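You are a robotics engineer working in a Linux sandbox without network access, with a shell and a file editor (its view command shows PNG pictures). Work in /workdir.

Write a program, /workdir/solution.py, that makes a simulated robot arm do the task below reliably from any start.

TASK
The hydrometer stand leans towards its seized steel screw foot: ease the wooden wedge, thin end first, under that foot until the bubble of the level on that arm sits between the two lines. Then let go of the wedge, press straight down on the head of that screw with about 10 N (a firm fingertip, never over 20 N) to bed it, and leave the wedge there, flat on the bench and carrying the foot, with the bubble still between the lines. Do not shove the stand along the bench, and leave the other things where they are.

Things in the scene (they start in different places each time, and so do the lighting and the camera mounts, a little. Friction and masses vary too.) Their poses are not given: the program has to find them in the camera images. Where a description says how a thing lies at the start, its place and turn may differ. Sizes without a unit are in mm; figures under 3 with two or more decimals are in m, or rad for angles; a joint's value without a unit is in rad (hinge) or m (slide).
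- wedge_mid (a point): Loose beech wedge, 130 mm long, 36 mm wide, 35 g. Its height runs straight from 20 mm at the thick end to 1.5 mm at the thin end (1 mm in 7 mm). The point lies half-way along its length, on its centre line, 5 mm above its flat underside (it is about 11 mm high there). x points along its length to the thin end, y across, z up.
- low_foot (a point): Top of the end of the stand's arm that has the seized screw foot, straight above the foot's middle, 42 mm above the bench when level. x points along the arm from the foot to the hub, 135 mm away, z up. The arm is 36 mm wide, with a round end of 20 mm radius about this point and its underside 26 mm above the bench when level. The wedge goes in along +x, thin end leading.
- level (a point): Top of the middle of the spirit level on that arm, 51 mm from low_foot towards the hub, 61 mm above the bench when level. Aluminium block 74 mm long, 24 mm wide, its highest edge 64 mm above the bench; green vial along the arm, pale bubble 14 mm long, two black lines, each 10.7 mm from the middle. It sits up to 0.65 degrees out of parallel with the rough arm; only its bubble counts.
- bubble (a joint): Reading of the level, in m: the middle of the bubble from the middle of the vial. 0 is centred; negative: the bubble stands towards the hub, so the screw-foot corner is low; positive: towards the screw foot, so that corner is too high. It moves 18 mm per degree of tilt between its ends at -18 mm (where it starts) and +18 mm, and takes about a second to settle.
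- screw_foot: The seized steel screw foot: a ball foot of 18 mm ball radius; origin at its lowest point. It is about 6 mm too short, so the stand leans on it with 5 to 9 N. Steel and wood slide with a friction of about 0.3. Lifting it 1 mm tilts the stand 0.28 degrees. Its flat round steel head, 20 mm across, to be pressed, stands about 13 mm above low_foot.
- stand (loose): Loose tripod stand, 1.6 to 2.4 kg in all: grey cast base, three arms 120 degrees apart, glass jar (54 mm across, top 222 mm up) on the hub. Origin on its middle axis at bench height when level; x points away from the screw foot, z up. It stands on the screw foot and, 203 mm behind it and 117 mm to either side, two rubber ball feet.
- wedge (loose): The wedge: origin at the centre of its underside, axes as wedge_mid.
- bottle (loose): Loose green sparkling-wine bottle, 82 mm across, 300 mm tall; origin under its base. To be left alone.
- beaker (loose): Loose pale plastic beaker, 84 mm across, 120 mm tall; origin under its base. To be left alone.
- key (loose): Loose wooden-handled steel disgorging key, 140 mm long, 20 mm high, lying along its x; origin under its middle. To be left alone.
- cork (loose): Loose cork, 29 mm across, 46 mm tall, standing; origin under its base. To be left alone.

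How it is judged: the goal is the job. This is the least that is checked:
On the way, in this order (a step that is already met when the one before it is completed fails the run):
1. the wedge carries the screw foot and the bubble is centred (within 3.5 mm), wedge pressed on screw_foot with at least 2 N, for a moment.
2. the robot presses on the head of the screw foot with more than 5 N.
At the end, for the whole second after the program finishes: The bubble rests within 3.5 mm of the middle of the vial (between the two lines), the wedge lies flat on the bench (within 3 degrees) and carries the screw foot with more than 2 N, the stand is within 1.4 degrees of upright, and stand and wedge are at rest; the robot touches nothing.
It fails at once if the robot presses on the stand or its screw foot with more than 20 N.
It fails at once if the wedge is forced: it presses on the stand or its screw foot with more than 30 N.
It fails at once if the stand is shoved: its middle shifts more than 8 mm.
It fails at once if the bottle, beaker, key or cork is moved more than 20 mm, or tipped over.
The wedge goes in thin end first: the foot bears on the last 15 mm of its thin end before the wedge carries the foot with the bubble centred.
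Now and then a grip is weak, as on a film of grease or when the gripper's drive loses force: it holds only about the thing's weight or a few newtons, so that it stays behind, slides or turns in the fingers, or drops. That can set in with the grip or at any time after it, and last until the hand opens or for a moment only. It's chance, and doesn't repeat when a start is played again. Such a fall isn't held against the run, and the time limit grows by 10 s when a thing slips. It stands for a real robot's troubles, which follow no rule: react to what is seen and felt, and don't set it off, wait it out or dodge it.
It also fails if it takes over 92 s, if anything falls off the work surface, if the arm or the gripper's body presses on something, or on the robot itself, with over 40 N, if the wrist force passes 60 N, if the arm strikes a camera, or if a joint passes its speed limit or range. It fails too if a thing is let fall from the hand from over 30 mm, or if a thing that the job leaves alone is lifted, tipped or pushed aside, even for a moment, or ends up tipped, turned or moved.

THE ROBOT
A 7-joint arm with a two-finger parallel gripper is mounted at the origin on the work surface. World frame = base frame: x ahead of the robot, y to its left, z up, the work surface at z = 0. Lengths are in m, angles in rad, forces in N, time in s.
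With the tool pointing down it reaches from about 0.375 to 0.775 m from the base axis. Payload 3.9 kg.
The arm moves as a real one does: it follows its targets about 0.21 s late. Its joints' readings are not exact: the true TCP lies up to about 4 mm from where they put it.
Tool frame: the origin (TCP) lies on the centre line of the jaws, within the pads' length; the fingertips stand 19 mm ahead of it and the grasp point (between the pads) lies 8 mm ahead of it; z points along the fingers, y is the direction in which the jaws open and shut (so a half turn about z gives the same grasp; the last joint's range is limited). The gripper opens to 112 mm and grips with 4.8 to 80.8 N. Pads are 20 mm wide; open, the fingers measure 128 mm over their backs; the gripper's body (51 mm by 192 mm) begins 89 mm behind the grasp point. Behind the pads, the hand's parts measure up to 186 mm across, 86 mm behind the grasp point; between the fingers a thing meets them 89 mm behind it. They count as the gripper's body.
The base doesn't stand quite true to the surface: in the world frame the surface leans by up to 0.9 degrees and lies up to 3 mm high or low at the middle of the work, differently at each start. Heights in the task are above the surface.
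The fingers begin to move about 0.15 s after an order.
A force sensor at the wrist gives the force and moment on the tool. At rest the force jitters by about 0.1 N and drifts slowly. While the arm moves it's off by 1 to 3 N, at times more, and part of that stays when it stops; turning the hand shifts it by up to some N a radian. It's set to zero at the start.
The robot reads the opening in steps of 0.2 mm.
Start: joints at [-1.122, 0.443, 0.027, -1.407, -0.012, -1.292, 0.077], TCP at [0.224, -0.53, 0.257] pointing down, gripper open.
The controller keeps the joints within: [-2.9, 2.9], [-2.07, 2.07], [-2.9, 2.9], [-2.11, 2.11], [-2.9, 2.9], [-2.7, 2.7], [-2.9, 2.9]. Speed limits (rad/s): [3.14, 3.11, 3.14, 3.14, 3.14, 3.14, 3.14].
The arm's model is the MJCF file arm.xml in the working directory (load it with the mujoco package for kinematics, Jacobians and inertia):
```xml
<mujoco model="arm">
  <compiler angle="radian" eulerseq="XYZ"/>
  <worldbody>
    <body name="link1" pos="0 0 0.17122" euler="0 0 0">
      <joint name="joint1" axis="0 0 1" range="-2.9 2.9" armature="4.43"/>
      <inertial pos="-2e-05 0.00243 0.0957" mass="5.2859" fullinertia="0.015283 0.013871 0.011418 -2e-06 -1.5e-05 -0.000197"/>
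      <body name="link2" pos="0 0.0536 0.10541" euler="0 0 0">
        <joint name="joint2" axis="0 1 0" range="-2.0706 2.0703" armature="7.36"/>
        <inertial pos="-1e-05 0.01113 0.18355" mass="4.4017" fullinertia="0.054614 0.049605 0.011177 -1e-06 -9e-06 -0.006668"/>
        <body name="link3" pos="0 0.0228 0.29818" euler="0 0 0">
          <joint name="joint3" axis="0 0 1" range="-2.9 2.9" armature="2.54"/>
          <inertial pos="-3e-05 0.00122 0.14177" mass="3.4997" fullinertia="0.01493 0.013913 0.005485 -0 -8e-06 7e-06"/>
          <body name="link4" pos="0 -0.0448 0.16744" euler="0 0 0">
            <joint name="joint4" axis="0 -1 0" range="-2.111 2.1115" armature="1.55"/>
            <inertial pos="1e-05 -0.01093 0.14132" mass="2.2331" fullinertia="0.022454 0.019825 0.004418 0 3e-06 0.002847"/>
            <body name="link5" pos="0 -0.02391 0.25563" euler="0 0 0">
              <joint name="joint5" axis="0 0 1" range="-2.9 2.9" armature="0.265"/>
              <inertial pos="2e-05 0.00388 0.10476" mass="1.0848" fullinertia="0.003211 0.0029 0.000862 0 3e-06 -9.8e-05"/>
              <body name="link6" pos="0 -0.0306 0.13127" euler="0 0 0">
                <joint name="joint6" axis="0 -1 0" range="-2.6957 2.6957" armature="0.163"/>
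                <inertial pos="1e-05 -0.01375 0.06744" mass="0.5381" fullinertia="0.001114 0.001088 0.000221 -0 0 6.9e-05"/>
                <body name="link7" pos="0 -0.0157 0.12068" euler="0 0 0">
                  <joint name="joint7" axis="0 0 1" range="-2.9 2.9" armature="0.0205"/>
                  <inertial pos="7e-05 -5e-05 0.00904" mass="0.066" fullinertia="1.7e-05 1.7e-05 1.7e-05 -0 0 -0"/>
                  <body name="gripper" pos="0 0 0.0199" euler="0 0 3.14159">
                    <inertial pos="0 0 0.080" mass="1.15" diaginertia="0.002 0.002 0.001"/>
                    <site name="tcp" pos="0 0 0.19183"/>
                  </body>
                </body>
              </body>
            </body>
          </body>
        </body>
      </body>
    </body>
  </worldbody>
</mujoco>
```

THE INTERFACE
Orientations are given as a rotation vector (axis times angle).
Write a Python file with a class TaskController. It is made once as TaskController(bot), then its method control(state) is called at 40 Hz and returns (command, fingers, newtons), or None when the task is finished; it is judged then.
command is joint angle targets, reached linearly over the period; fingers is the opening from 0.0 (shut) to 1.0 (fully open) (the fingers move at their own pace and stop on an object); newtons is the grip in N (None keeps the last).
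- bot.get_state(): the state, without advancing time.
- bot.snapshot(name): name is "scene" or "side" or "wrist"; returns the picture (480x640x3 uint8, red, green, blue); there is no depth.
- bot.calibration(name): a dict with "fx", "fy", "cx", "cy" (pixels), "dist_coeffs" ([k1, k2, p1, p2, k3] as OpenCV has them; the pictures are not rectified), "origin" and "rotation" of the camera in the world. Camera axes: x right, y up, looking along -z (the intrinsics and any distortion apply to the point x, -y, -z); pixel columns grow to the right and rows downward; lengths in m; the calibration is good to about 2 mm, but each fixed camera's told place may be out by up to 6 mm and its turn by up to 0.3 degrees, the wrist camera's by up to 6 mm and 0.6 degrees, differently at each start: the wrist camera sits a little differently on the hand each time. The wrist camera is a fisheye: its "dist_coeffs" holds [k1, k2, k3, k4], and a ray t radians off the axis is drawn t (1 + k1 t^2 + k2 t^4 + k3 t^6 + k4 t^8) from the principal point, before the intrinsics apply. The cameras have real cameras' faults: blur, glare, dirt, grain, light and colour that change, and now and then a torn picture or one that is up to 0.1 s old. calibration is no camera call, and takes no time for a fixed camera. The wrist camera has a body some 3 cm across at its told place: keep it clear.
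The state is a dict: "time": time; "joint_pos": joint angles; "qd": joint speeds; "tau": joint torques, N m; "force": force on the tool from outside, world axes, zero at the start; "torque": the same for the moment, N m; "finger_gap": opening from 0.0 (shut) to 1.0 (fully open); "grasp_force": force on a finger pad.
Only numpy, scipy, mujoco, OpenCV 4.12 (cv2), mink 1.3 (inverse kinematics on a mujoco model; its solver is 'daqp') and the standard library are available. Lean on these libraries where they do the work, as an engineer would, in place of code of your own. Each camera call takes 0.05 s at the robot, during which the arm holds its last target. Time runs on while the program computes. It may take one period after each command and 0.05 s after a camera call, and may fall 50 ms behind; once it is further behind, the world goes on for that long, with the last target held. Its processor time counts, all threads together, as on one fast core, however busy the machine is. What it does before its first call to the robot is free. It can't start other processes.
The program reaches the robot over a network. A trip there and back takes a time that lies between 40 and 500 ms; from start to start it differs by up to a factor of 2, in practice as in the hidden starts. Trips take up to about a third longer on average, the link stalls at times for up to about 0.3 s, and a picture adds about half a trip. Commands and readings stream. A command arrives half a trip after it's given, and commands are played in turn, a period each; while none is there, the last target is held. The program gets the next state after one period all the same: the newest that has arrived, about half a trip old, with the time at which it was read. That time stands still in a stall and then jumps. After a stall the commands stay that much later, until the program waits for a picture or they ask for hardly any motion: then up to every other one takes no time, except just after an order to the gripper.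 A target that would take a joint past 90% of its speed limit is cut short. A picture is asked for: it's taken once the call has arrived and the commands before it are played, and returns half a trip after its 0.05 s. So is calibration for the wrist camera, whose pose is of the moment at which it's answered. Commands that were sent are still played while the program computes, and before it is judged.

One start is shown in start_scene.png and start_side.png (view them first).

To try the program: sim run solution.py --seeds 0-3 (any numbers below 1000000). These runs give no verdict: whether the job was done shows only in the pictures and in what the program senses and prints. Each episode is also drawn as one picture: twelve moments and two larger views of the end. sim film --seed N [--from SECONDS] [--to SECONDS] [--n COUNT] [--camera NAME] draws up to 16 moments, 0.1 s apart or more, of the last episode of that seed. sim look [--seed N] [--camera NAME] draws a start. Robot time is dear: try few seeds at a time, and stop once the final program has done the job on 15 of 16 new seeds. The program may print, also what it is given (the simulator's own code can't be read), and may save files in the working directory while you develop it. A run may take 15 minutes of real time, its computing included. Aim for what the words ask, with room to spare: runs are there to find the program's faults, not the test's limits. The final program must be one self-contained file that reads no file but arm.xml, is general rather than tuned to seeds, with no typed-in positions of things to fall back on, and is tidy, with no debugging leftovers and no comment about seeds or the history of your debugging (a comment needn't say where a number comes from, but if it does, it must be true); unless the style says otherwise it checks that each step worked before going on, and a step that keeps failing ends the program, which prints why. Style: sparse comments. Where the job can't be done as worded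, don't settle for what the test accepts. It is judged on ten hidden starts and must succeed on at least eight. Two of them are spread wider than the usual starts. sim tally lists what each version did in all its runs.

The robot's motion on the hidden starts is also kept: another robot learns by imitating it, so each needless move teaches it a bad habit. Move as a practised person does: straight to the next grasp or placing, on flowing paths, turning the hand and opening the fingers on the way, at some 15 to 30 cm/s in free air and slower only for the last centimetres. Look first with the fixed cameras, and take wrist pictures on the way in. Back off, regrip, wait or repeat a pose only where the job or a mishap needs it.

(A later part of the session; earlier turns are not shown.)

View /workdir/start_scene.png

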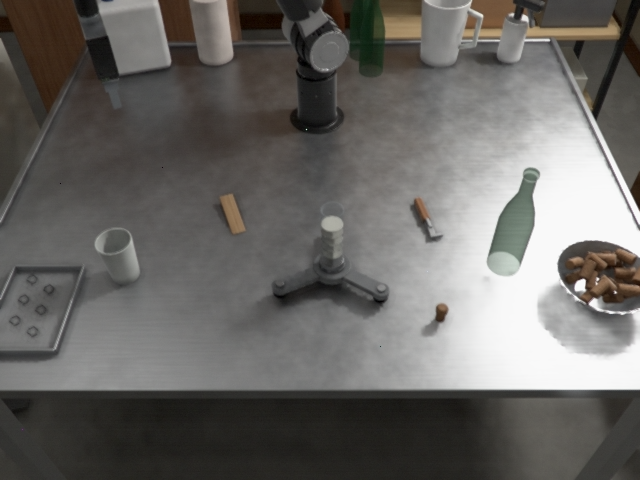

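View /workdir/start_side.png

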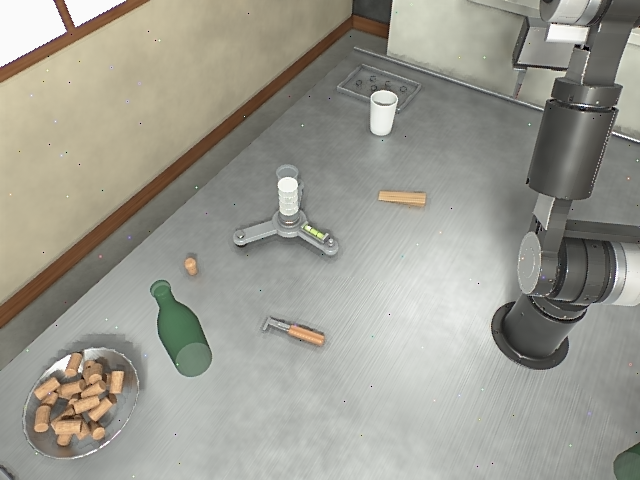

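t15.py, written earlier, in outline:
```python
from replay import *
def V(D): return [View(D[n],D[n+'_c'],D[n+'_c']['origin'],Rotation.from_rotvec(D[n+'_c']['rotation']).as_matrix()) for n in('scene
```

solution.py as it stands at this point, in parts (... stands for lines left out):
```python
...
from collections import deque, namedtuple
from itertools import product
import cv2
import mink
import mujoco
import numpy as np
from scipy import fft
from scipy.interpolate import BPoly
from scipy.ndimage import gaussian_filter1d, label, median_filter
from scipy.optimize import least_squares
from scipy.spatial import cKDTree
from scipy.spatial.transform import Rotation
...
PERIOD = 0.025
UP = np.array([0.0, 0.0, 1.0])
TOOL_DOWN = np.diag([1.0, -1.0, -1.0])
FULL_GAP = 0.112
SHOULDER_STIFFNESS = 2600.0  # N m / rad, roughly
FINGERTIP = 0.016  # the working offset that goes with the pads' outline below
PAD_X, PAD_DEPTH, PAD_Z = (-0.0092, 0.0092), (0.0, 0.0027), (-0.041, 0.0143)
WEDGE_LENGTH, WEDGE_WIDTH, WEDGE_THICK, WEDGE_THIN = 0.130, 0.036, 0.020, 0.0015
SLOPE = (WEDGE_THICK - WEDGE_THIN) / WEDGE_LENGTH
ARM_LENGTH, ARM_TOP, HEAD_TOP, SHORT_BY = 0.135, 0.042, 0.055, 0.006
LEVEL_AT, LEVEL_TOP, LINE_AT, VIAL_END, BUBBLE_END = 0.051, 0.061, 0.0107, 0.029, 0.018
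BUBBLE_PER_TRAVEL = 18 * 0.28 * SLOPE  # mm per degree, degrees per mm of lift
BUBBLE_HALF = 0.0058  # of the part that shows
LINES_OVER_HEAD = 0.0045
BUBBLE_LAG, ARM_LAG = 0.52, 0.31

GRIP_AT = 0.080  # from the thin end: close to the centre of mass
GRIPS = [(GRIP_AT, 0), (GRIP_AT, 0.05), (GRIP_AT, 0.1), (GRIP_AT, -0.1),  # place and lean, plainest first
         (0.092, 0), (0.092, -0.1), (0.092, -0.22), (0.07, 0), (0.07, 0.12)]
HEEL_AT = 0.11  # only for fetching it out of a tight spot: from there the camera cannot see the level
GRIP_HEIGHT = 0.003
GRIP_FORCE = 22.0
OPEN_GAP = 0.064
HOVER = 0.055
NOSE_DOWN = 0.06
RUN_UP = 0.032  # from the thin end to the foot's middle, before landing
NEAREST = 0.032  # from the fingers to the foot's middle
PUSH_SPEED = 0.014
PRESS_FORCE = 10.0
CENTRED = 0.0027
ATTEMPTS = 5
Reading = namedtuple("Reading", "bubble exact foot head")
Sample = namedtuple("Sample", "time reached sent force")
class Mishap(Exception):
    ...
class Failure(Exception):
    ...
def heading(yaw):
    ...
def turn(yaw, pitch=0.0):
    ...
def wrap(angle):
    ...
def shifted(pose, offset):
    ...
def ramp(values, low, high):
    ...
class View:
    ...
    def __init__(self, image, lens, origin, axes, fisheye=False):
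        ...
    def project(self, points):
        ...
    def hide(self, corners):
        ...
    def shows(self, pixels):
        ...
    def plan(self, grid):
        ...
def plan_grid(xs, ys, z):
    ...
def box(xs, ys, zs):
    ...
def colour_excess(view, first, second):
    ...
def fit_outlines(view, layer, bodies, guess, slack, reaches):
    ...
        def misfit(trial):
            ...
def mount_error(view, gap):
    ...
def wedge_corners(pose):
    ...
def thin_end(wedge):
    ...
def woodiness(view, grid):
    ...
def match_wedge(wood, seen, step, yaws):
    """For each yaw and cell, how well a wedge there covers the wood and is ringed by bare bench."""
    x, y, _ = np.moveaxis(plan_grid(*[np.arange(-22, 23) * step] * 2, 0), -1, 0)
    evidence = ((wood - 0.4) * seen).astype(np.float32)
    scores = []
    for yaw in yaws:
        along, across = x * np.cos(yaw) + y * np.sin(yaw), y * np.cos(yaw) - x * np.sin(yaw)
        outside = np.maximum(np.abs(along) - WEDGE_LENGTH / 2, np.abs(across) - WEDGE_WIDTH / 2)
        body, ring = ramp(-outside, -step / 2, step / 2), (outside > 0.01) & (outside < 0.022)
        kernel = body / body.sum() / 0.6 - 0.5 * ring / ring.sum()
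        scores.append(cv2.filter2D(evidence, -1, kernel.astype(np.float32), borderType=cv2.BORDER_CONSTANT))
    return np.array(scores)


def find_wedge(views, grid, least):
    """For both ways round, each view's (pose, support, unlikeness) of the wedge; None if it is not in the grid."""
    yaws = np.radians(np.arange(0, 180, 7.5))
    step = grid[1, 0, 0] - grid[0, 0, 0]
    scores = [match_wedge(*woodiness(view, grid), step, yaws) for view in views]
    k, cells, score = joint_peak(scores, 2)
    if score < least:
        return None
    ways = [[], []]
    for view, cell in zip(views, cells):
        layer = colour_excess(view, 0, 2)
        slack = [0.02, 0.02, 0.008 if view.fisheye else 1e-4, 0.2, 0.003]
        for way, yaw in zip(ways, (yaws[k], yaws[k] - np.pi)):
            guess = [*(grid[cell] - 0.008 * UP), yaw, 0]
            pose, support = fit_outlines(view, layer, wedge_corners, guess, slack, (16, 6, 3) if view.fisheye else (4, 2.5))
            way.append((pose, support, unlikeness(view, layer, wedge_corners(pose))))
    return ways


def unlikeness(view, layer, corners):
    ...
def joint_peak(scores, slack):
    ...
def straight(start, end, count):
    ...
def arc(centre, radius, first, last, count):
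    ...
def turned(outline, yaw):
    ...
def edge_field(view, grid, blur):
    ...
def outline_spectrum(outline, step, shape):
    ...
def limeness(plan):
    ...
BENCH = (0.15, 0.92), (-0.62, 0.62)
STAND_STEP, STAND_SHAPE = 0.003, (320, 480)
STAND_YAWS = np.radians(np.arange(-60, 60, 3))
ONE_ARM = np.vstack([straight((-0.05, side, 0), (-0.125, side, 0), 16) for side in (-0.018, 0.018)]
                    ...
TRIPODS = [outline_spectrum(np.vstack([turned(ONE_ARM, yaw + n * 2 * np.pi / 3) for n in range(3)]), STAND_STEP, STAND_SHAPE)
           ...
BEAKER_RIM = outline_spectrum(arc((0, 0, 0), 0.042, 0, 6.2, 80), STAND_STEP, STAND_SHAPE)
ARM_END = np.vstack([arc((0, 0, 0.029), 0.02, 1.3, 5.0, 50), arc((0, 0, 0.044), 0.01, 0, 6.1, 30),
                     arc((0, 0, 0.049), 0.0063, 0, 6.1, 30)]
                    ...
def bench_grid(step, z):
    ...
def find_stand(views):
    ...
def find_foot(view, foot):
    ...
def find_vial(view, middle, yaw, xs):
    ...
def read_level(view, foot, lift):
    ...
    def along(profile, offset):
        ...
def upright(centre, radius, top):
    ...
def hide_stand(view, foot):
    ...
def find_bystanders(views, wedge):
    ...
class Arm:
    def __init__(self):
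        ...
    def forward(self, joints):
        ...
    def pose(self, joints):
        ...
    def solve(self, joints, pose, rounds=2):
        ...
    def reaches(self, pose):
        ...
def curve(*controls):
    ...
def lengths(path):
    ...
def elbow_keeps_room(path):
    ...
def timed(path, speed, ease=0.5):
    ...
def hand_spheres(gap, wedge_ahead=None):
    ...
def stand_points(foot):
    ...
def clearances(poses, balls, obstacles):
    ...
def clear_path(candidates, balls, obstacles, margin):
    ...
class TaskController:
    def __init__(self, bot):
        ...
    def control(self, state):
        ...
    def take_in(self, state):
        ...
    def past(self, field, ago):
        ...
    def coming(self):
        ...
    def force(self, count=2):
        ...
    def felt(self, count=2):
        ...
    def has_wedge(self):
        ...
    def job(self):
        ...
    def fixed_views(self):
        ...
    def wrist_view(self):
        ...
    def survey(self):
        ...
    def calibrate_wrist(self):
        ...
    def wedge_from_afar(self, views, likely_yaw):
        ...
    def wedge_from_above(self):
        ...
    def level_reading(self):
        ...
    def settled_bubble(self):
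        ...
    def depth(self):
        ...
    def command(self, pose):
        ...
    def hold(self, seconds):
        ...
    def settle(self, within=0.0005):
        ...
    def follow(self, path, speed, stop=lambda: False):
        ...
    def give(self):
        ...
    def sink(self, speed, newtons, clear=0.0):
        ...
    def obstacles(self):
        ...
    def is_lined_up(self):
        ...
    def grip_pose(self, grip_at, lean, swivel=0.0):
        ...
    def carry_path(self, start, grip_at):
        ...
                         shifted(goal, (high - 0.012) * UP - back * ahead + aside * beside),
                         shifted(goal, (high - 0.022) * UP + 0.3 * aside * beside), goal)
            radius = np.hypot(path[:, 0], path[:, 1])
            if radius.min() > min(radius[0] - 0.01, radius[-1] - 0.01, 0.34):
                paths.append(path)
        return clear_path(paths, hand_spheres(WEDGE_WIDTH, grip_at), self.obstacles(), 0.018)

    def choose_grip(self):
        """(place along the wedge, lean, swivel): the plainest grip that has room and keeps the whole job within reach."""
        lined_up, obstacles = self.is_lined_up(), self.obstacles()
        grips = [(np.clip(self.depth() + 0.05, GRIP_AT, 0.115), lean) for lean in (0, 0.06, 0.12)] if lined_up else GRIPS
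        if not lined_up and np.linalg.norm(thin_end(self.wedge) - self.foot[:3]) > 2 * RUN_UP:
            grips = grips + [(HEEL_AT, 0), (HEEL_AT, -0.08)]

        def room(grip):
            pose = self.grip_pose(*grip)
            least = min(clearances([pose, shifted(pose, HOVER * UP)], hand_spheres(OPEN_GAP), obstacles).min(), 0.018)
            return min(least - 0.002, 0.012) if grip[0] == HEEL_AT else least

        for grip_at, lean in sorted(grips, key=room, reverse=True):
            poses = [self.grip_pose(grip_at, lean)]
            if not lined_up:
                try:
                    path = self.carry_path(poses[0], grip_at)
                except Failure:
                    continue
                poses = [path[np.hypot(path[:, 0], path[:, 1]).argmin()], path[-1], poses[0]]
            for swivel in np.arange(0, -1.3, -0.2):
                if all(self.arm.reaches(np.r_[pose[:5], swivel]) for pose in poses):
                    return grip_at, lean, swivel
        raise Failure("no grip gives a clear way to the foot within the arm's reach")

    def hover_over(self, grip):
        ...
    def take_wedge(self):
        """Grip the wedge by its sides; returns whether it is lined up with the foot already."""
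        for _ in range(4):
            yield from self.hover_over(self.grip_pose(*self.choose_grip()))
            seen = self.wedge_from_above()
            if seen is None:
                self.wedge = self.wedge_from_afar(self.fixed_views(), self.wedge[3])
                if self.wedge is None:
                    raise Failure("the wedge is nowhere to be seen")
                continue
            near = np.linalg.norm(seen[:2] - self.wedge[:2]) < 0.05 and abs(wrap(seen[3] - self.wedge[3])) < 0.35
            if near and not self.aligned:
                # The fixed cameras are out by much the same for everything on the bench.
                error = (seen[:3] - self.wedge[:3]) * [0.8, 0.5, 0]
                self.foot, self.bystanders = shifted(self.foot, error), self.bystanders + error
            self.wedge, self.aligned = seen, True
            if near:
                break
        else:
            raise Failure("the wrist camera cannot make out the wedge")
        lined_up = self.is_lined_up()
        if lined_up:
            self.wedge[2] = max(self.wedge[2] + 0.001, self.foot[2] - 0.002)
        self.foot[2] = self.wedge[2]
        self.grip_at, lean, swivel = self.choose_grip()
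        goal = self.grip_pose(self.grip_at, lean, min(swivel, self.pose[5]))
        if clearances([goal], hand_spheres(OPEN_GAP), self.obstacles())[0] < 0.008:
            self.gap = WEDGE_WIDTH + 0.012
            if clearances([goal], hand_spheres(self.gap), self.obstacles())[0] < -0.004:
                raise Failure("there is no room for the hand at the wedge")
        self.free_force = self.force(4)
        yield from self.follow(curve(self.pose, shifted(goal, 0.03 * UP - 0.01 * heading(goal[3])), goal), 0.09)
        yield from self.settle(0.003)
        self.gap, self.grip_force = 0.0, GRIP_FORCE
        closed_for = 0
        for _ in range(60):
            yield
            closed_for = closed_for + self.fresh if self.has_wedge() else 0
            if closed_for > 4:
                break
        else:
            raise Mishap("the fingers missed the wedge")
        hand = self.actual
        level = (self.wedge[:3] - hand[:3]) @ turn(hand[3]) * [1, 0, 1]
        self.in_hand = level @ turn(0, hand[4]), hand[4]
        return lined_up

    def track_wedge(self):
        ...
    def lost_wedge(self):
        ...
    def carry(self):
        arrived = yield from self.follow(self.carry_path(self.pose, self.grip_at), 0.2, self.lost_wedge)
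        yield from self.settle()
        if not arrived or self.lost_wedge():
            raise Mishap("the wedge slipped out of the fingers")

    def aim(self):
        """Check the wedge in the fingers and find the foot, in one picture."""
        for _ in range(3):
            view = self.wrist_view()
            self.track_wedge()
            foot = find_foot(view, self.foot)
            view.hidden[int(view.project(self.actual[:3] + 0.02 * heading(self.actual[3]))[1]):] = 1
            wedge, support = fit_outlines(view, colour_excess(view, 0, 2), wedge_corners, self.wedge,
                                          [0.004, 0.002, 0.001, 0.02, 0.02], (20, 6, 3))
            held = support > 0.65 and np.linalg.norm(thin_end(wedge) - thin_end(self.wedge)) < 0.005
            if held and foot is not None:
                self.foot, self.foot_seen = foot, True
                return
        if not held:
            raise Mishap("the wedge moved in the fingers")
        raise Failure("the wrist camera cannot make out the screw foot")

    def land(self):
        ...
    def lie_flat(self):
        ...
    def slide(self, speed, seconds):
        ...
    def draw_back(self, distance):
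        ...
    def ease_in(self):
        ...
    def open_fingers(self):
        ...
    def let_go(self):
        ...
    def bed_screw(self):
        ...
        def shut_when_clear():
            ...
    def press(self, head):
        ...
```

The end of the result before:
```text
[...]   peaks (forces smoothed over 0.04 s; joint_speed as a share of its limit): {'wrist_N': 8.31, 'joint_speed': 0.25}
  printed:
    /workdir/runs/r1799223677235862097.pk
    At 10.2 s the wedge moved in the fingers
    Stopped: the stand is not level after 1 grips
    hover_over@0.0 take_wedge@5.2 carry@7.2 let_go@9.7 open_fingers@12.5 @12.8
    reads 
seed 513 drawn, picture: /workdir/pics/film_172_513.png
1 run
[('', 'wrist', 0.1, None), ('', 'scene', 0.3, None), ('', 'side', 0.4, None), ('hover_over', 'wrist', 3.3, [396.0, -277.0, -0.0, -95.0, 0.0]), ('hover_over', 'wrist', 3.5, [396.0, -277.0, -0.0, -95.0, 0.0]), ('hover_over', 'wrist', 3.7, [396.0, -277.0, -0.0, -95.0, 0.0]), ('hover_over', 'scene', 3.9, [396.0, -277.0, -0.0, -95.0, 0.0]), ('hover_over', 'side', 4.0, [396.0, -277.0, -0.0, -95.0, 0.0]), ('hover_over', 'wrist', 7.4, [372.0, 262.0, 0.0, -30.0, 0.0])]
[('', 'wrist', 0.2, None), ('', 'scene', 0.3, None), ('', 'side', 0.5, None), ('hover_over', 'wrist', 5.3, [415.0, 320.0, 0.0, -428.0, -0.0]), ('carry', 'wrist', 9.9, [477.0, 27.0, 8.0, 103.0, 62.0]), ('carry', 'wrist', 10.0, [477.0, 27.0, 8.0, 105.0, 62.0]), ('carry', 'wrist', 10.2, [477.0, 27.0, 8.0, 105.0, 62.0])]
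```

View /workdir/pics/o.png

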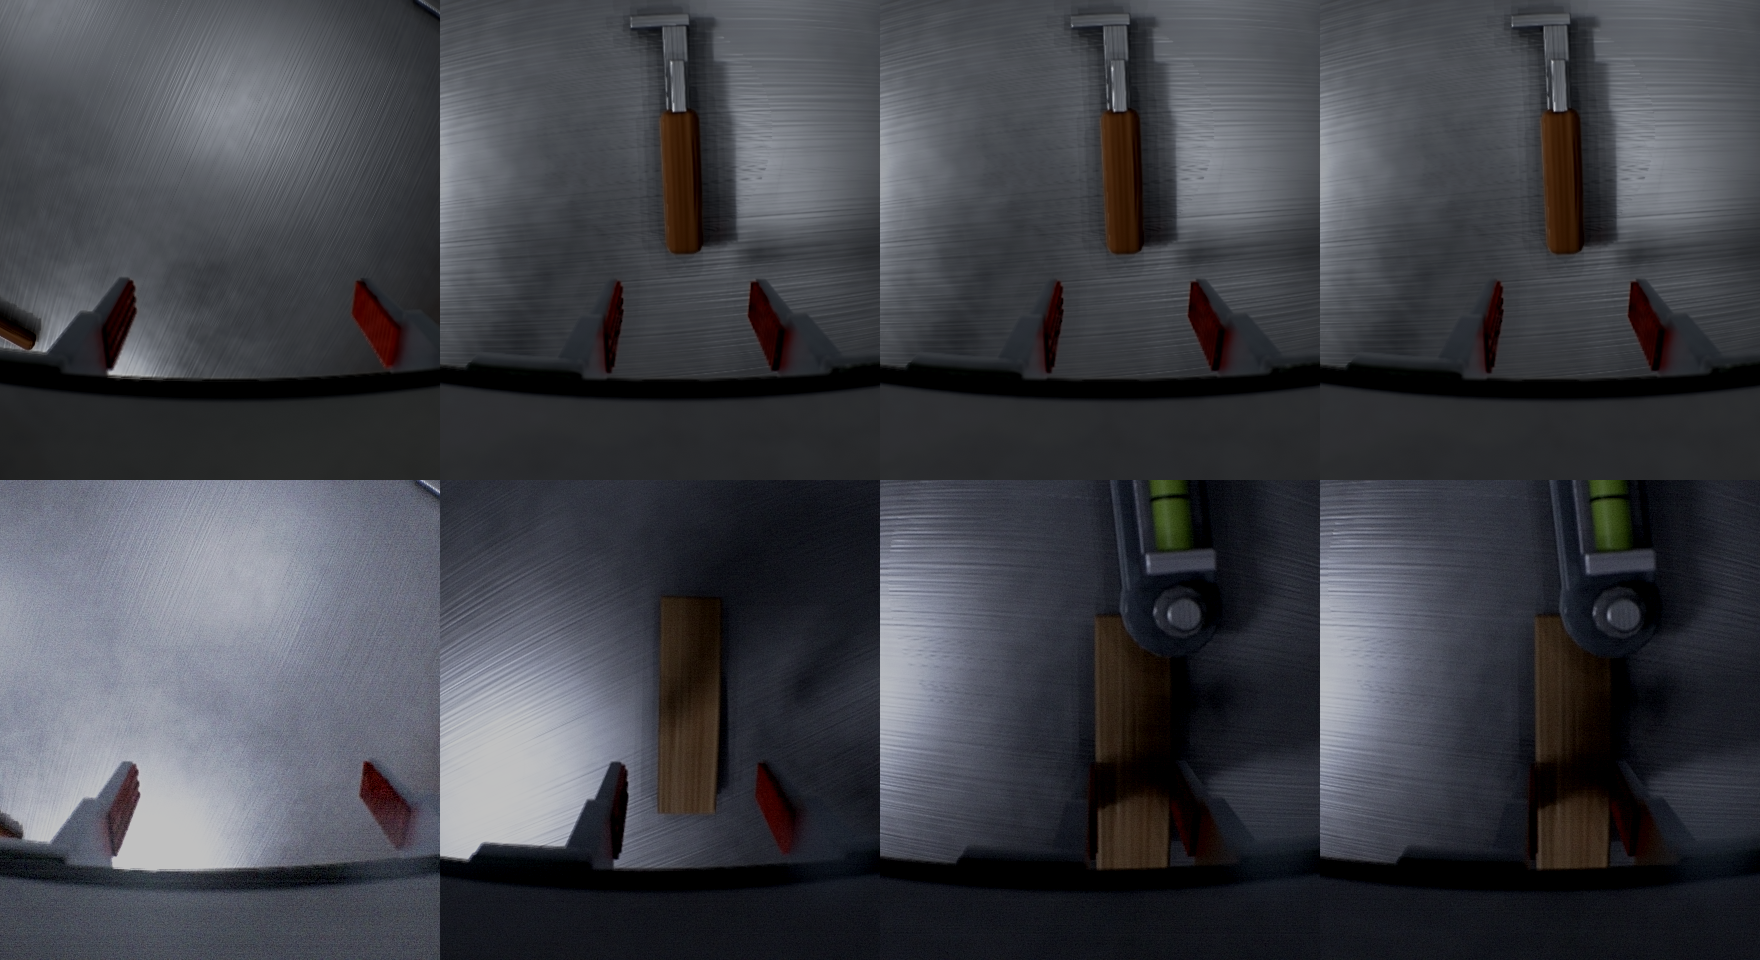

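```bash
cd /workdir && python - <<'E'
s=open('solution.py').read()
def R(a,b):
    global s
    assert s.count(a)==1,a
    s=s.replace(a,b)
R('''        kernel = body / body.sum() / 0.6 - 0.5 * ring / ring.sum()
        scores.append(cv2.filter2D(evidence, -1, kernel.astype(np.float32), borderType=cv2.BORDER_CONSTANT))
''','''        body = body / body.sum()
        match, in_sight = (cv2.filter2D(layer.astype(np.float32), -1, kernel.astype(np.float32), borderType=cv2.BORDER_CONSTANT)
                           for layer, kernel in ((evidence, body / 0.6 - 0.5 * ring / ring.sum()), (seen, body)))
        scores.append(np.clip(match, 0, None) / np.maximum(in_sight, 0.65) ** 0.7)
''')
R("evidence = ((wood - 0.4) * seen).astype(np.float32)","evidence = (wood - 0.4) * seen")
R('''    scores = [match_wedge(*woodiness(view, grid), step, yaws) for view in views]
    k, cells, score = joint_peak(scores, 2)
    if score < least:
''','''    # Cubed, one clear sight outweighs two middling ones: a camera may be dazzled, and the key's handle is wood too.
    scores = [match_wedge(*woodiness(view, grid), step, yaws) ** 3 for view in views]
    k, cells, score = joint_peak(scores, 2)
    if score < least ** 3:
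''')
R('''            foot = find_foot(view, self.foot)
''','''            foot = find_foot(view, self.foot)
            if foot is not None and (foot[:3] - thin_end(self.wedge)) @ heading(foot[3]) < 0.026:
                hide_stand(view, foot)
''')
R('''    def choose_grip(self):''','''    def fetch_path(self, start):
        """Low over the bench, just far enough for the plainest grip to have room."""
        obstacles, plain, lifted = self.obstacles(), self.grip_pose(GRIP_AT, 0), shifted(start, 0.012 * UP)
        ahead, left = turn(start[3]).T[:2]
        paths = []
        for back, aside in product((0, 0.04, 0.07, 0.1), (0, -0.04, 0.04, -0.07, 0.07, -0.11, 0.11)):
            move = aside * left - back * ahead
            if clearances([shifted(plain, move)], hand_spheres(OPEN_GAP, GRIP_AT), obstacles)[0] > 0.025:
                paths.append(curve(start, lifted, shifted(lifted, -0.6 * back * ahead), shifted(lifted, move), shifted(start, move + 0.004 * UP)))
        return clear_path(paths, hand_spheres(WEDGE_WIDTH, HEEL_AT), obstacles, 0.018)

    def onward_path(self, start, grip_at):
        return self.fetch_path(start) if grip_at == HEEL_AT else self.carry_path(start, grip_at)

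    def choose_grip(self):''')
R('''        grips = [(np.clip(self.depth() + 0.05, GRIP_AT, 0.115), lean) for lean in (0, 0.06, 0.12)] if lined_up else GRIPS
        if not lined_up and np.linalg.norm(thin_end(self.wedge) - self.foot[:3]) > 2 * RUN_UP:
            grips = grips + [(HEEL_AT, 0), (HEEL_AT, -0.08)]
''','''        grips = [(np.clip(self.depth() + 0.05, GRIP_AT, 0.115), lean) for lean in (0, 0.06, 0.12)] if lined_up else GRIPS + HEEL_GRIPS
''')
R('''            least = min(clearances([pose, shifted(pose, HOVER * UP)], hand_spheres(OPEN_GAP), obstacles).min(), 0.018)
            return min(least - 0.002, 0.012) if grip[0] == HEEL_AT else least
''','''            least = clearances([pose, shifted(pose, HOVER * UP)], hand_spheres(OPEN_GAP), obstacles).min()
            return min(least / 2, 0.012) if grip in HEEL_GRIPS else min(least, 0.018)
''')
R("path = self.carry_path(poses[0], grip_at)","path = self.onward_path(poses[0], grip_at)")
R("self.follow(self.carry_path(self.pose, self.grip_at), 0.2","self.follow(self.onward_path(self.pose, self.grip_at), 0.2")
R('''HEEL_AT = 0.11  # only for fetching it out of a tight spot: from there the camera cannot see the level
''','''HEEL_AT = 0.112  # only for fetching it out of a tight spot: from there the camera cannot see the level
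HEEL_GRIPS = [(HEEL_AT, lean) for lean in (0, -0.15, -0.3, -0.45, -0.6)]
''')
R('''                    raise Failure("the wedge is nowhere to be seen")
''','''                    raise Failure("the wedge is nowhere to be seen")
                if not self.aligned:
                    local = (self.bystanders - self.wedge[:3]) @ turn(self.wedge[3])
                    self.bystanders = self.bystanders[np.any(np.abs(local) > [0.085, 0.035, 0.045], 1)]
''')
open('solution.py','w').write(s)
E
cat > t27.py <<'E'
from t15 import *
import time
rows=[];tiles=[]
for i,D in enumerate(DS):
    c=TaskController(None);c.take_in(DS[-1]['st']);c.pose=c.actual.copy();vs=V(D);c.foot=find_stand(vs)
    if c.foot is None: print(i,'NO STAND');continue
    c.wedge=c.wedge_from_afar(vs,c.foot[3])
    if c.wedge is None: print(i,'NO WEDGE');continue
    grid=bench_grid(.004,.008);yaws=np.radians(np.arange(0,180,7.5));sc=[match_wedge(*woodiness(v,grid),.004,yaws)**3 for v in vs]
    k,cells,score=joint_peak(sc,2);each=[s[k][c_]**(1/3) for s,c_ in zip(sc,cells)]
    a,b=cells[0]
    for s in sc: s[:,max(a-20,0):a+20,max(b-20,0):b+20]=0
    _,c2,second=joint_peak(sc,2)
    ways=find_wedge(vs,grid,.55);cs=[sum(np.log(u+.01) for _,_,u in w) for w in ways]
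    c.bystanders=by=find_bystanders(vs,c.wedge);tall=(by[:,2]>.25).any(),(np.abs(by[:,2]-.12)<1e-6).any()
    t=time.process_time()
    try: g=c.choose_grip();p=c.grip_pose(*g);room=clearances([p],hand_spheres(OPEN_GAP),c.obstacles())[0]*1e3
    except Failure as e: g=str(e),0,0;room=0
    t=time.process_time()-t
    flag=score**(1/3)<1 or second**(1/3)>.72 or abs(wrap(c.wedge[3]))>1.1 or abs(cs[0]-cs[1])<1 or g[:2]!=(.08,0) or not all(tall) or abs(c.foot[3])>.7
    if flag: print(i,c.foot[[0,1,3]]*1e3,c.wedge[[0,1,3]]*1e3,f'{score**(1/3):.2f} ({each[0]:.2f} {each[1]:.2f}) 2nd {second**(1/3):.2f}',grid[c2[0]][:2]*1e3,f'm {abs(cs[0]-cs[1]):.1f}',g[0],g[1],round(g[2],1),round(room),[int(x) for x in tall],round(t,1))
print(len(DS))
E
python t27.py
```

```text
0 [576.7  36.4 104.7] [ 414.7  320.3 -428.2] 1.19 (1.18 1.20) 2nd 0.79 [754. 584.] m 1.6 0.08 0 0.0 40 [1, 1] 0.0
1 [510.   46.4 209.4] [373.3 260.4 -32.4] 0.94 (0.10 1.19) 2nd 0.81 [742. 584.] m 0.9 0.08 0 -0.4 40 [1, 1] 0.0
3 [ 462.7 -128.9 -104.7] [ 578.8 -235.3  639.7] 0.93 (0.92 0.94) 2nd 0.77 [746. 592.] m 1.3 0.112 -0.15 0.0 29 [1, 1] 0.2
4 [ 462.7 -128.9 -104.7] [ 578.8 -235.3  639.7] 0.93 (0.92 0.94) 2nd 0.77 [746. 592.] m 1.3 0.112 -0.15 0.0 29 [1, 1] 0.2
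5 [ 462.7 -128.9 -104.7] [ 578.8 -235.3  639.7] 0.93 (0.92 0.94) 2nd 0.77 [746. 592.] m 1.3 0.112 -0.15 0.0 29 [1, 1] 0.2
6 [486. 142.   0.] [ 493.4 -178.6  775.5] 1.13 (1.17 1.09) 2nd 0.76 [738. 588.] m 2.7 0.08 0 -0.6 40 [0, 1] 0.0
7 [ 484.5   76.4 -366.5] [ 516.4 -381.4 -183.8] 1.14 (1.15 1.13) 2nd 0.77 [742. 588.] m 2.4 0.08 0 -1.0 40 [1, 1] 0.1
9 [496.2  48.1 418.9] [468.4 370.  -97.3] 1.18 (1.17 1.20) 2nd 0.82 [746. 580.] m 2.2 0.08 0 -0.6 40 [1, 1] 0.1
10 [ 516.7  153.1 -104.7] [557.9 275.8 535.6] 1.18 (1.18 1.19) 2nd 0.81 [746. 580.] m 1.8 0.08 0 0.0 40 [1, 1] 0.1
11 [496.5  58.4 209.4] [ 519.9 -320.3 -805.6] 1.17 (1.15 1.18) 2nd 0.74 [734. 596.] m 2.6 0.08 0 -0.4 40 [1, 1] 0.0
12 [477.8 110.5 576. ] [ 452.8 -235.6   15.5] 1.12 (1.15 1.10) 2nd 0.81 [738. 580.] m 2.4 0.08 0 -0.4 40 [1, 1] 0.0
13 [ 586.6  -12.1 -261.8] [ 548.8 -153.6  708.4] 1.13 (1.16 1.09) 2nd 0.76 [742. 592.] m 2.0 0.08 0 0.0 40 [1, 1] 0.1
14 [453.2  27.9 157.1] [ 570.3  196.1 -425.9] 1.11 (1.06 1.15) 2nd 0.74 [742. 592.] m 0.4 0.08 0 -1.0 40 [1, 1] 0.2
15 [474.    3.6 366.5] [483.1 345.7 883.6] 1.16 (1.14 1.18) 2nd 0.73 [746. 588.] m 2.4 0.08 0 -1.0 40 [1, 1] 0.1
16 [453.2  27.9 157.1] [ 570.3  196.1 -425.9] 1.11 (1.06 1.15) 2nd 0.74 [742. 592.] m 0.4 0.08 0 -1.0 40 [1, 1] 0.2
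17 [ 522.    38.9 -366.5] [ 579.   339.1 -426.4] 1.16 (1.15 1.18) 2nd 0.75 [646. 312.] m 1.5 0.08 0 0.0 22 [1, 1] 0.0
18 [ 489.7 -125.9 -104.7] [571.1 355.6 434.3] 1.17 (1.17 1.17) 2nd 0.80 [742. 584.] m 2.1 0.08 0 -0.4 24 [1, 1] 0.0
19 [ 578.1  -20.3 -314.2] [587.2 269.5  26.6] 1.16 (1.16 1.16) 2nd 0.78 [738. 588.] m 1.8 0.08 0 0.0 40 [1, 1] 0.0
20 [ 538.7  -13.9 -157.1] [ 401.2 -299.  -268.9] 0.92 (1.13 0.45) 2nd 0.68 [746. 584.] m 1.3 0.08 0 -0.2 40 [1, 1] 0.0
22 [ 469.5  110.1 -209.4] [ 527.3  201.4 -480.3] 1.17 (1.16 1.19) 2nd 0.77 [746. 588.] m 1.7 0.08 0 -0.4 33 [1, 1] 0.1
23 [584.1 -34.7 314.2] [ 508.8 -314.7  127.7] 1.11 (1.14 1.07) 2nd 0.75 [746. 584.] m 1.5 0.08 0 0.0 40 [1, 1] 0.0
24 [552.2   5.1 -52.4] [ 558.8 -221.1 -340.4] 1.14 (1.17 1.10) 2nd 0.79 [750. 584.] m 2.0 0.08 0 0.0 40 [1, 1] 0.1
25 [466.5  36.6 366.5] [545.2 276.1 287.5] 1.16 (1.14 1.18) 2nd 0.77 [742. 584.] m 2.6 0.08 0 -1.0 40 [1, 1] 0.1
26 [ 519.   -24.9 -209.4] [ 489.3 -330.4 -663.4] 1.16 (1.15 1.17) 2nd 0.73 [742. 588.] m 2.5 0.08 0 -0.4 40 [1, 1] 0.1
27 [552.2   5.1 -52.4] [ 558.8 -220.9 -340.6] 1.14 (1.17 1.10) 2nd 0.78 [750. 584.] m 2.2 0.08 0 0.0 40 [1, 1] 0.0
28 [ 519.   -24.9 -209.4] [ 489.2 -330.4 -656.4] 1.16 (1.15 1.17) 2nd 0.73 [742. 588.] m 2.6 0.08 0 -0.4 40 [1, 1] 0.1
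29 [466.5  36.6 366.5] [545.2 276.1 289.2] 1.16 (1.14 1.18) 2nd 0.77 [742. 584.] m 2.6 0.08 0 -1.0 40 [1, 1] 0.1
30 [584.1 -34.7 314.2] [ 508.6 -314.9  126.1] 1.11 (1.14 1.07) 2nd 0.75 [746. 584.] m 1.6 0.08 0 0.0 40 [1, 1] 0.0
31 [ 578.1  -20.3 -314.2] [586.  269.6  15.8] 1.15 (1.15 1.15) 2nd 0.78 [738. 588.] m 2.7 0.08 0 0.0 40 [1, 1] 0.0
33 [ 538.7  -13.9 -157.1] [ 400.8 -298.5 -264.1] 0.92 (1.13 0.52) 2nd 0.67 [746. 588.] m 1.6 0.08 0 -0.2 40 [1, 1] 0.0
34 [ 469.5  110.1 -209.4] [ 527.2  201.4 -483.2] 1.17 (1.16 1.19) 2nd 0.76 [746. 588.] m 1.7 0.08 0 -0.4 33 [1, 1] 0.1
35 [ 532.6  -24.1 -261.8] [ 413.4  212.8 -501.2] 1.15 (1.11 1.19) 2nd 0.80 [734. 588.] m 2.6 0.08 0 0.0 40 [1, 1] 0.0
36 [477.8 110.5 576. ] [ 452.8 -235.6   16.5] 1.13 (1.15 1.10) 2nd 0.81 [738. 584.] m 2.2 0.08 0 -0.4 40 [1, 1] 0.0
37 [496.5  58.4 209.4] [ 519.9 -320.4 -809.1] 1.17 (1.15 1.18) 2nd 0.74 [734. 596.] m 2.6 0.08 0 -0.4 40 [1, 1] 0.0
39 [ 484.5   77.9 -366.5] [ 516.6 -381.7 -187.3] 1.13 (1.16 1.11) 2nd 0.78 [738. 588.] m 2.4 0.08 0 -1.0 40 [1, 1] 0.1
40 [ 489.7 -125.9 -104.7] [571.2 355.6 432.9] 1.17 (1.17 1.17) 2nd 0.81 [742. 584.] m 2.1 0.08 0 -0.4 24 [1, 1] 0.0
42 [496.2  48.1 418.9] [468.3 369.9 -98.1] 1.18 (1.17 1.20) 2nd 0.82 [742. 580.] m 2.2 0.08 0 -0.6 40 [1, 1] 0.1
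43 [ 516.7  153.1 -104.7] [557.9 275.7 535. ] 1.19 (1.18 1.19) 2nd 0.81 [746. 580.] m 1.7 0.08 0 0.0 40 [1, 1] 0.1
44 [ 586.6  -12.1 -261.8] [ 548.7 -153.8  707.8] 1.13 (1.16 1.10) 2nd 0.76 [738. 592.] m 2.0 0.08 0 0.0 40 [1, 1] 0.1
45 [ 522.    38.9 -366.5] [ 578.8  339.2 -426.6] 1.17 (1.15 1.19) 2nd 0.80 [642. 312.] m 1.4 0.08 0 0.0 21 [1, 1] 0.0
46 [483.1  59.1 261.8] [ 577.3 -197.  -173.5] 1.16 (1.18 1.14) 2nd 0.75 [738. 588.] m 2.1 0.08 0 -0.6 40 [1, 1] 0.0
47 [533.7 -15.3 471.2] [ 555.4 -196.5 -384.6] 1.18 (1.18 1.18) 2nd 0.74 [742. 588.] m 2.4 0.08 0 0.0 40 [1, 1] 0.0
48 [453.2  27.9 157.1] [ 570.2  196.  -434.1] 1.10 (1.05 1.15) 2nd 0.79 [ 446. -236.] m 0.3 0.08 0 -1.0 40 [1, 1] 0.2
49 [474.    6.6 366.5] [483.1 345.7 876. ] 1.15 (1.13 1.18) 2nd 0.74 [742. 588.] m 2.3 0.08 0 -1.0 40 [1, 1] 0.1
50 [ 462.7 -128.9 -104.7] [ 578.9 -235.7  636.6] 0.93 (0.92 0.93) 2nd 0.77 [742. 592.] m 1.4 0.112 -0.15 0.0 29 [1, 1] 0.2
52 [ 466.5   60.6 -209.4] [ 563.1 -381.8  394. ] 1.13 (1.17 1.09) 2nd 0.78 [726. 584.] m 3.0 0.112 -0.6 0.0 19 [1, 1] 0.0
53 [495.7 115.9 104.7] [362.  319.2 739.3] 0.92 (1.16 0.00) 2nd 0.60 [710. 596.] m 1.4 0.08 0 -0.4 40 [1, 1] 0.0
54 [508.5  46.4 209.4] [372.4 261.5 -30.3] 1.15 (1.12 1.19) 2nd 0.81 [742. 584.] m 1.8 0.08 0 -0.4 40 [1, 1] 0.0
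55 [ 552.1   -6.1 -261.8] [504.9 347.8 556.2] 0.92 (1.16 0.00) 2nd 0.66 [ 482. -288.] m 1.6 0.08 0 0.0 40 [1, 1] 0.0
56 [541.7  41.4 157.1] [ 414.6  320.5 -433.1] 1.19 (1.18 1.19) 2nd 0.78 [750. 584.] m 1.6 0.08 0 0.0 40 [1, 1] 0.0
57 [486.2  12.6 -52.4] [ 481.4 -210.5  434.3] 1.12 (1.17 1.07) 2nd 0.76 [750. 588.] m 2.4 0.08 0 -0.6 40 [1, 1] 0.1
58 [ 569.2  -37.4 -104.7] [ 476.   385.2 -390.5] 0.91 (1.15 0.00) 2nd 0.66 [ 450. -248.] m 1.5 0.08 0 0.0 40 [1, 1] 0.0
59 [ 469.7 -131.1  157.1] [ 534.  -342.  -307.9] 1.13 (1.18 1.07) 2nd 0.77 [734. 588.] m 1.9 0.08 0 -0.4 40 [1, 1] 0.1
60 [ 492.8 -132.5  576. ] [ 392.7 -322.6   34.8] 1.12 (1.15 1.10) 2nd 0.81 [738. 584.] m 2.2 0.08 0 0.0 40 [1, 1] 0.0
61 [ 480.   128.1 -209.4] [ 351.  -366.3  141.1] 1.14 (1.15 1.13) 2nd 0.78 [738. 588.] m 2.5 0.08 0 -1.0 40 [1, 1] 0.0
62 [ 538.6  -21.1 -261.8] [ 560.6 -177.5 -365. ] 1.17 (1.16 1.18) 2nd 0.80 [742. 584.] m 2.5 0.08 0 -0.2 40 [1, 1] 0.1
63 [511.5  40.    0. ] [ 371.7 -246.3 -328.7] 1.15 (1.16 1.13) 2nd 0.75 [734. 588.] m 2.0 0.08 0 -0.6 40 [1, 1] 0.0
65 [460.7 -90.9 -52.4] [ 460.5 -407.4 -441.6] 1.14 (1.17 1.10) 2nd 0.76 [750. 580.] m 2.7 0.08 0 -0.8 40 [1, 1] 0.0
66 [460.5 140.9 209.4] [436.5 366.4  25.8] 1.16 (1.16 1.17) 2nd 0.78 [730. 576.] m 2.1 0.08 0 -0.6 40 [1, 1] 0.1
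67 [ 571.6  139.  -523.6] [477.1 343.9 487.9] 1.17 (1.15 1.19) 2nd 0.78 [742. 588.] m 2.4 0.08 0 0.0 40 [1, 1] 0.0
69 [ 442.7   85.1 -157.1] [ 433.   177.9 -783.7] 1.16 (1.14 1.18) 2nd 0.81 [738. 576.] m 2.7 0.08 0 -1.0 40 [1, 1] 0.0
70 [549.2 117.9 157.1] [597.7 355.9 -91.6] 1.19 (1.17 1.20) 2nd 0.81 [746. 588.] m 1.8 0.112 -0.45 0.0 36 [1, 1] 0.0
71 [447.1 -81.5 523.6] [ 546.8 -349.8  241. ] 1.11 (1.14 1.08) 2nd 0.71 [750. 584.] m 2.2 0.092 -0.1 -1.0 12 [1, 1] 0.1
72 [ 534.7  -50.9 -104.7] [ 447.  -164.1  670.2] 1.10 (1.12 1.08) 2nd 0.83 [742. 580.] m 2.1 0.08 0 0.0 40 [1, 1] 0.0
73 [445.5 -17.    0. ] [505.7 388.4 554.8] 1.18 (1.19 1.18) 2nd 0.78 [754. 584.] m 2.1 0.08 0 -1.2 40 [1, 1] 0.0
75 [445.7  17.9  52.4] [ 499.1 -225.9 -227.5] 1.16 (1.17 1.15) 2nd 0.69 [742. 588.] m 2.3 0.08 0 -1.2 40 [0, 1] 0.1
76 [ 582.1   46.  -523.6] [ 376.6  381.5 -189.9] 0.94 (1.17 0.33) 2nd 0.67 [ 406. -280.] m 1.3 0.08 0 0.0 40 [1, 1] 0.0
77 [ 574.6 -186.5  523.6] [ 554.9 -150.   246.8] 0.85 (0.11 1.07) 2nd 0.69 [750. 592.] m 0.9 0.112 0 -0.6 25 [1, 1] 0.1
78 [ 569.7   72.8 -471.2] [443.8 218.6  -0.7] 1.16 (1.14 1.18) 2nd 0.79 [738. 580.] m 2.2 0.08 0 0.0 40 [1, 1] 0.0
79 [471. -14.   0.] [ 531.3  221.6 -719.1] 1.18 (1.17 1.19) 2nd 0.80 [738. 584.] m 2.3 0.08 0 -0.8 40 [1, 1] 0.1
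80 [505.7 149.4 157.1] [ 398.7 -208.9  100.3] 1.15 (1.16 1.15) 2nd 0.80 [738. 584.] m 2.3 0.08 0 -0.6 40 [1, 1] 0.0
81 [452.1 -31.7 314.2] [ 543.3 -301.5  160.6] 1.13 (1.17 1.08) 2nd 0.82 [746. 576.] m 2.0 0.08 0 -1.0 40 [1, 1] 0.0
82 [547.7 -36.6 157.1] [ 390.3 -268.  -521.4] 1.15 (1.14 1.17) 2nd 0.78 [738. 584.] m 2.3 0.08 0 0.0 40 [1, 1] 0.0
83 [512.7  -8.9 418.9] [430.4 395.5  17.5] 1.18 (1.17 1.20) 2nd 0.77 [742. 592.] m 1.7 0.08 0 -0.6 32 [1, 1] 0.1
84 [438.7 -41.6 104.7] [391.2 353.5 757.7] 1.14 (1.08 1.19) 2nd 0.77 [734. 584.] m 2.3 0.08 0.05 -1.0 40 [1, 1] 0.1
85 [ 518.1 -196.7  314.2] [ 415.5  193.8 -204.7] 1.16 (1.14 1.18) 2nd 0.77 [750. 592.] m 2.4 0.08 0 -0.6 40 [1, 1] 0.0
87 [462.2 -38.1 157.1] [ 440.9  270.7 -699.9] 1.18 (1.16 1.19) 2nd 0.82 [734. 580.] m 2.4 0.08 0 -1.0 40 [1, 1] 0.1
88 [ 498.6 -111.2  314.2] [508.7 276.5 129. ] 1.17 (1.17 1.17) 2nd 0.82 [738. 584.] m 2.4 0.08 0 -0.8 40 [1, 1] 0.1
89 [582.  25.   0.] [381.1 372.1   8.4] 1.19 (1.18 1.20) 2nd 0.73 [ 438. -236.] m 1.4 0.08 0 0.0 40 [1, 1] 0.0
90 [477.7 -41.6 104.7] [ 493.7 -297.7  346.9] 1.09 (1.14 1.05) 2nd 0.77 [750. 588.] m 2.6 0.08 0 -0.6 40 [1, 1] 0.0
91 [508.5 -81.1 209.4] [ 414.8 -349.3  -17.6] 1.09 (1.12 1.07) 2nd 0.80 [738. 588.] m 1.7 0.08 0 -0.2 40 [1, 1] 0.0
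92 [ 495.   -78.1 -366.5] [ 411.4 -188.5  628.1] 1.00 (0.85 1.11) 2nd 0.68 [742. 596.] m 1.4 0.08 0 -0.6 40 [1, 1] 0.0
94 [ 542.   -38.5 -785.4] [ 493.2 -377.1  253.4] 1.12 (1.18 1.05) 2nd 0.78 [738. 588.] m 1.7 0.08 0 -0.4 40 [1, 1] 0.2
96 [502.6  68.1 261.8] [ 442.6  157.  -482.6] 1.10 (1.02 1.17) 2nd 0.74 [734. 588.] m 1.7 0.08 0 -0.4 40 [1, 1] 0.1
97 NO STAND
98 [522.2  86.9  52.4] [ 583.4  193.7 -561.9] 1.16 (1.13 1.18) 2nd 0.73 [738. 584.] m 1.4 0.08 0 -0.2 30 [1, 1] 0.1
99 [591.7  10.9 104.7] [ 552.5 -360.   212.5] 1.15 (1.17 1.14) 2nd 0.76 [742. 588.] m 2.3 0.112 -0.6 0.0 34 [1, 1] 0.0
100 [447.7 -52.1 104.7] [ 537.9  312.9 -568.4] 1.18 (1.17 1.19) 2nd 0.77 [738. 588.] m 2.1 0.08 0 -1.2 40 [1, 1] 0.2
101 [517.7 -51.1  52.4] [ 416.  -210.2 -176.6] 1.15 (1.14 1.16) 2nd 0.81 [746. 588.] m 2.6 0.08 0 -0.2 40 [1, 1] 0.0
102 [ 504.1   89.9 -261.8] [413.3 378.3 718.7] 1.16 (1.15 1.17) 2nd 0.74 [ 466. -252.] m 1.6 0.08 0 -0.2 40 [0, 1] 0.0
103 [ 521.7 -113.2 -471.2] [ 526.8  373.4 -183.6] 0.93 (0.00 1.17) 2nd 0.83 [742. 580.] m 0.9 0.08 0 0.0 40 [1, 1] 0.0
105
```

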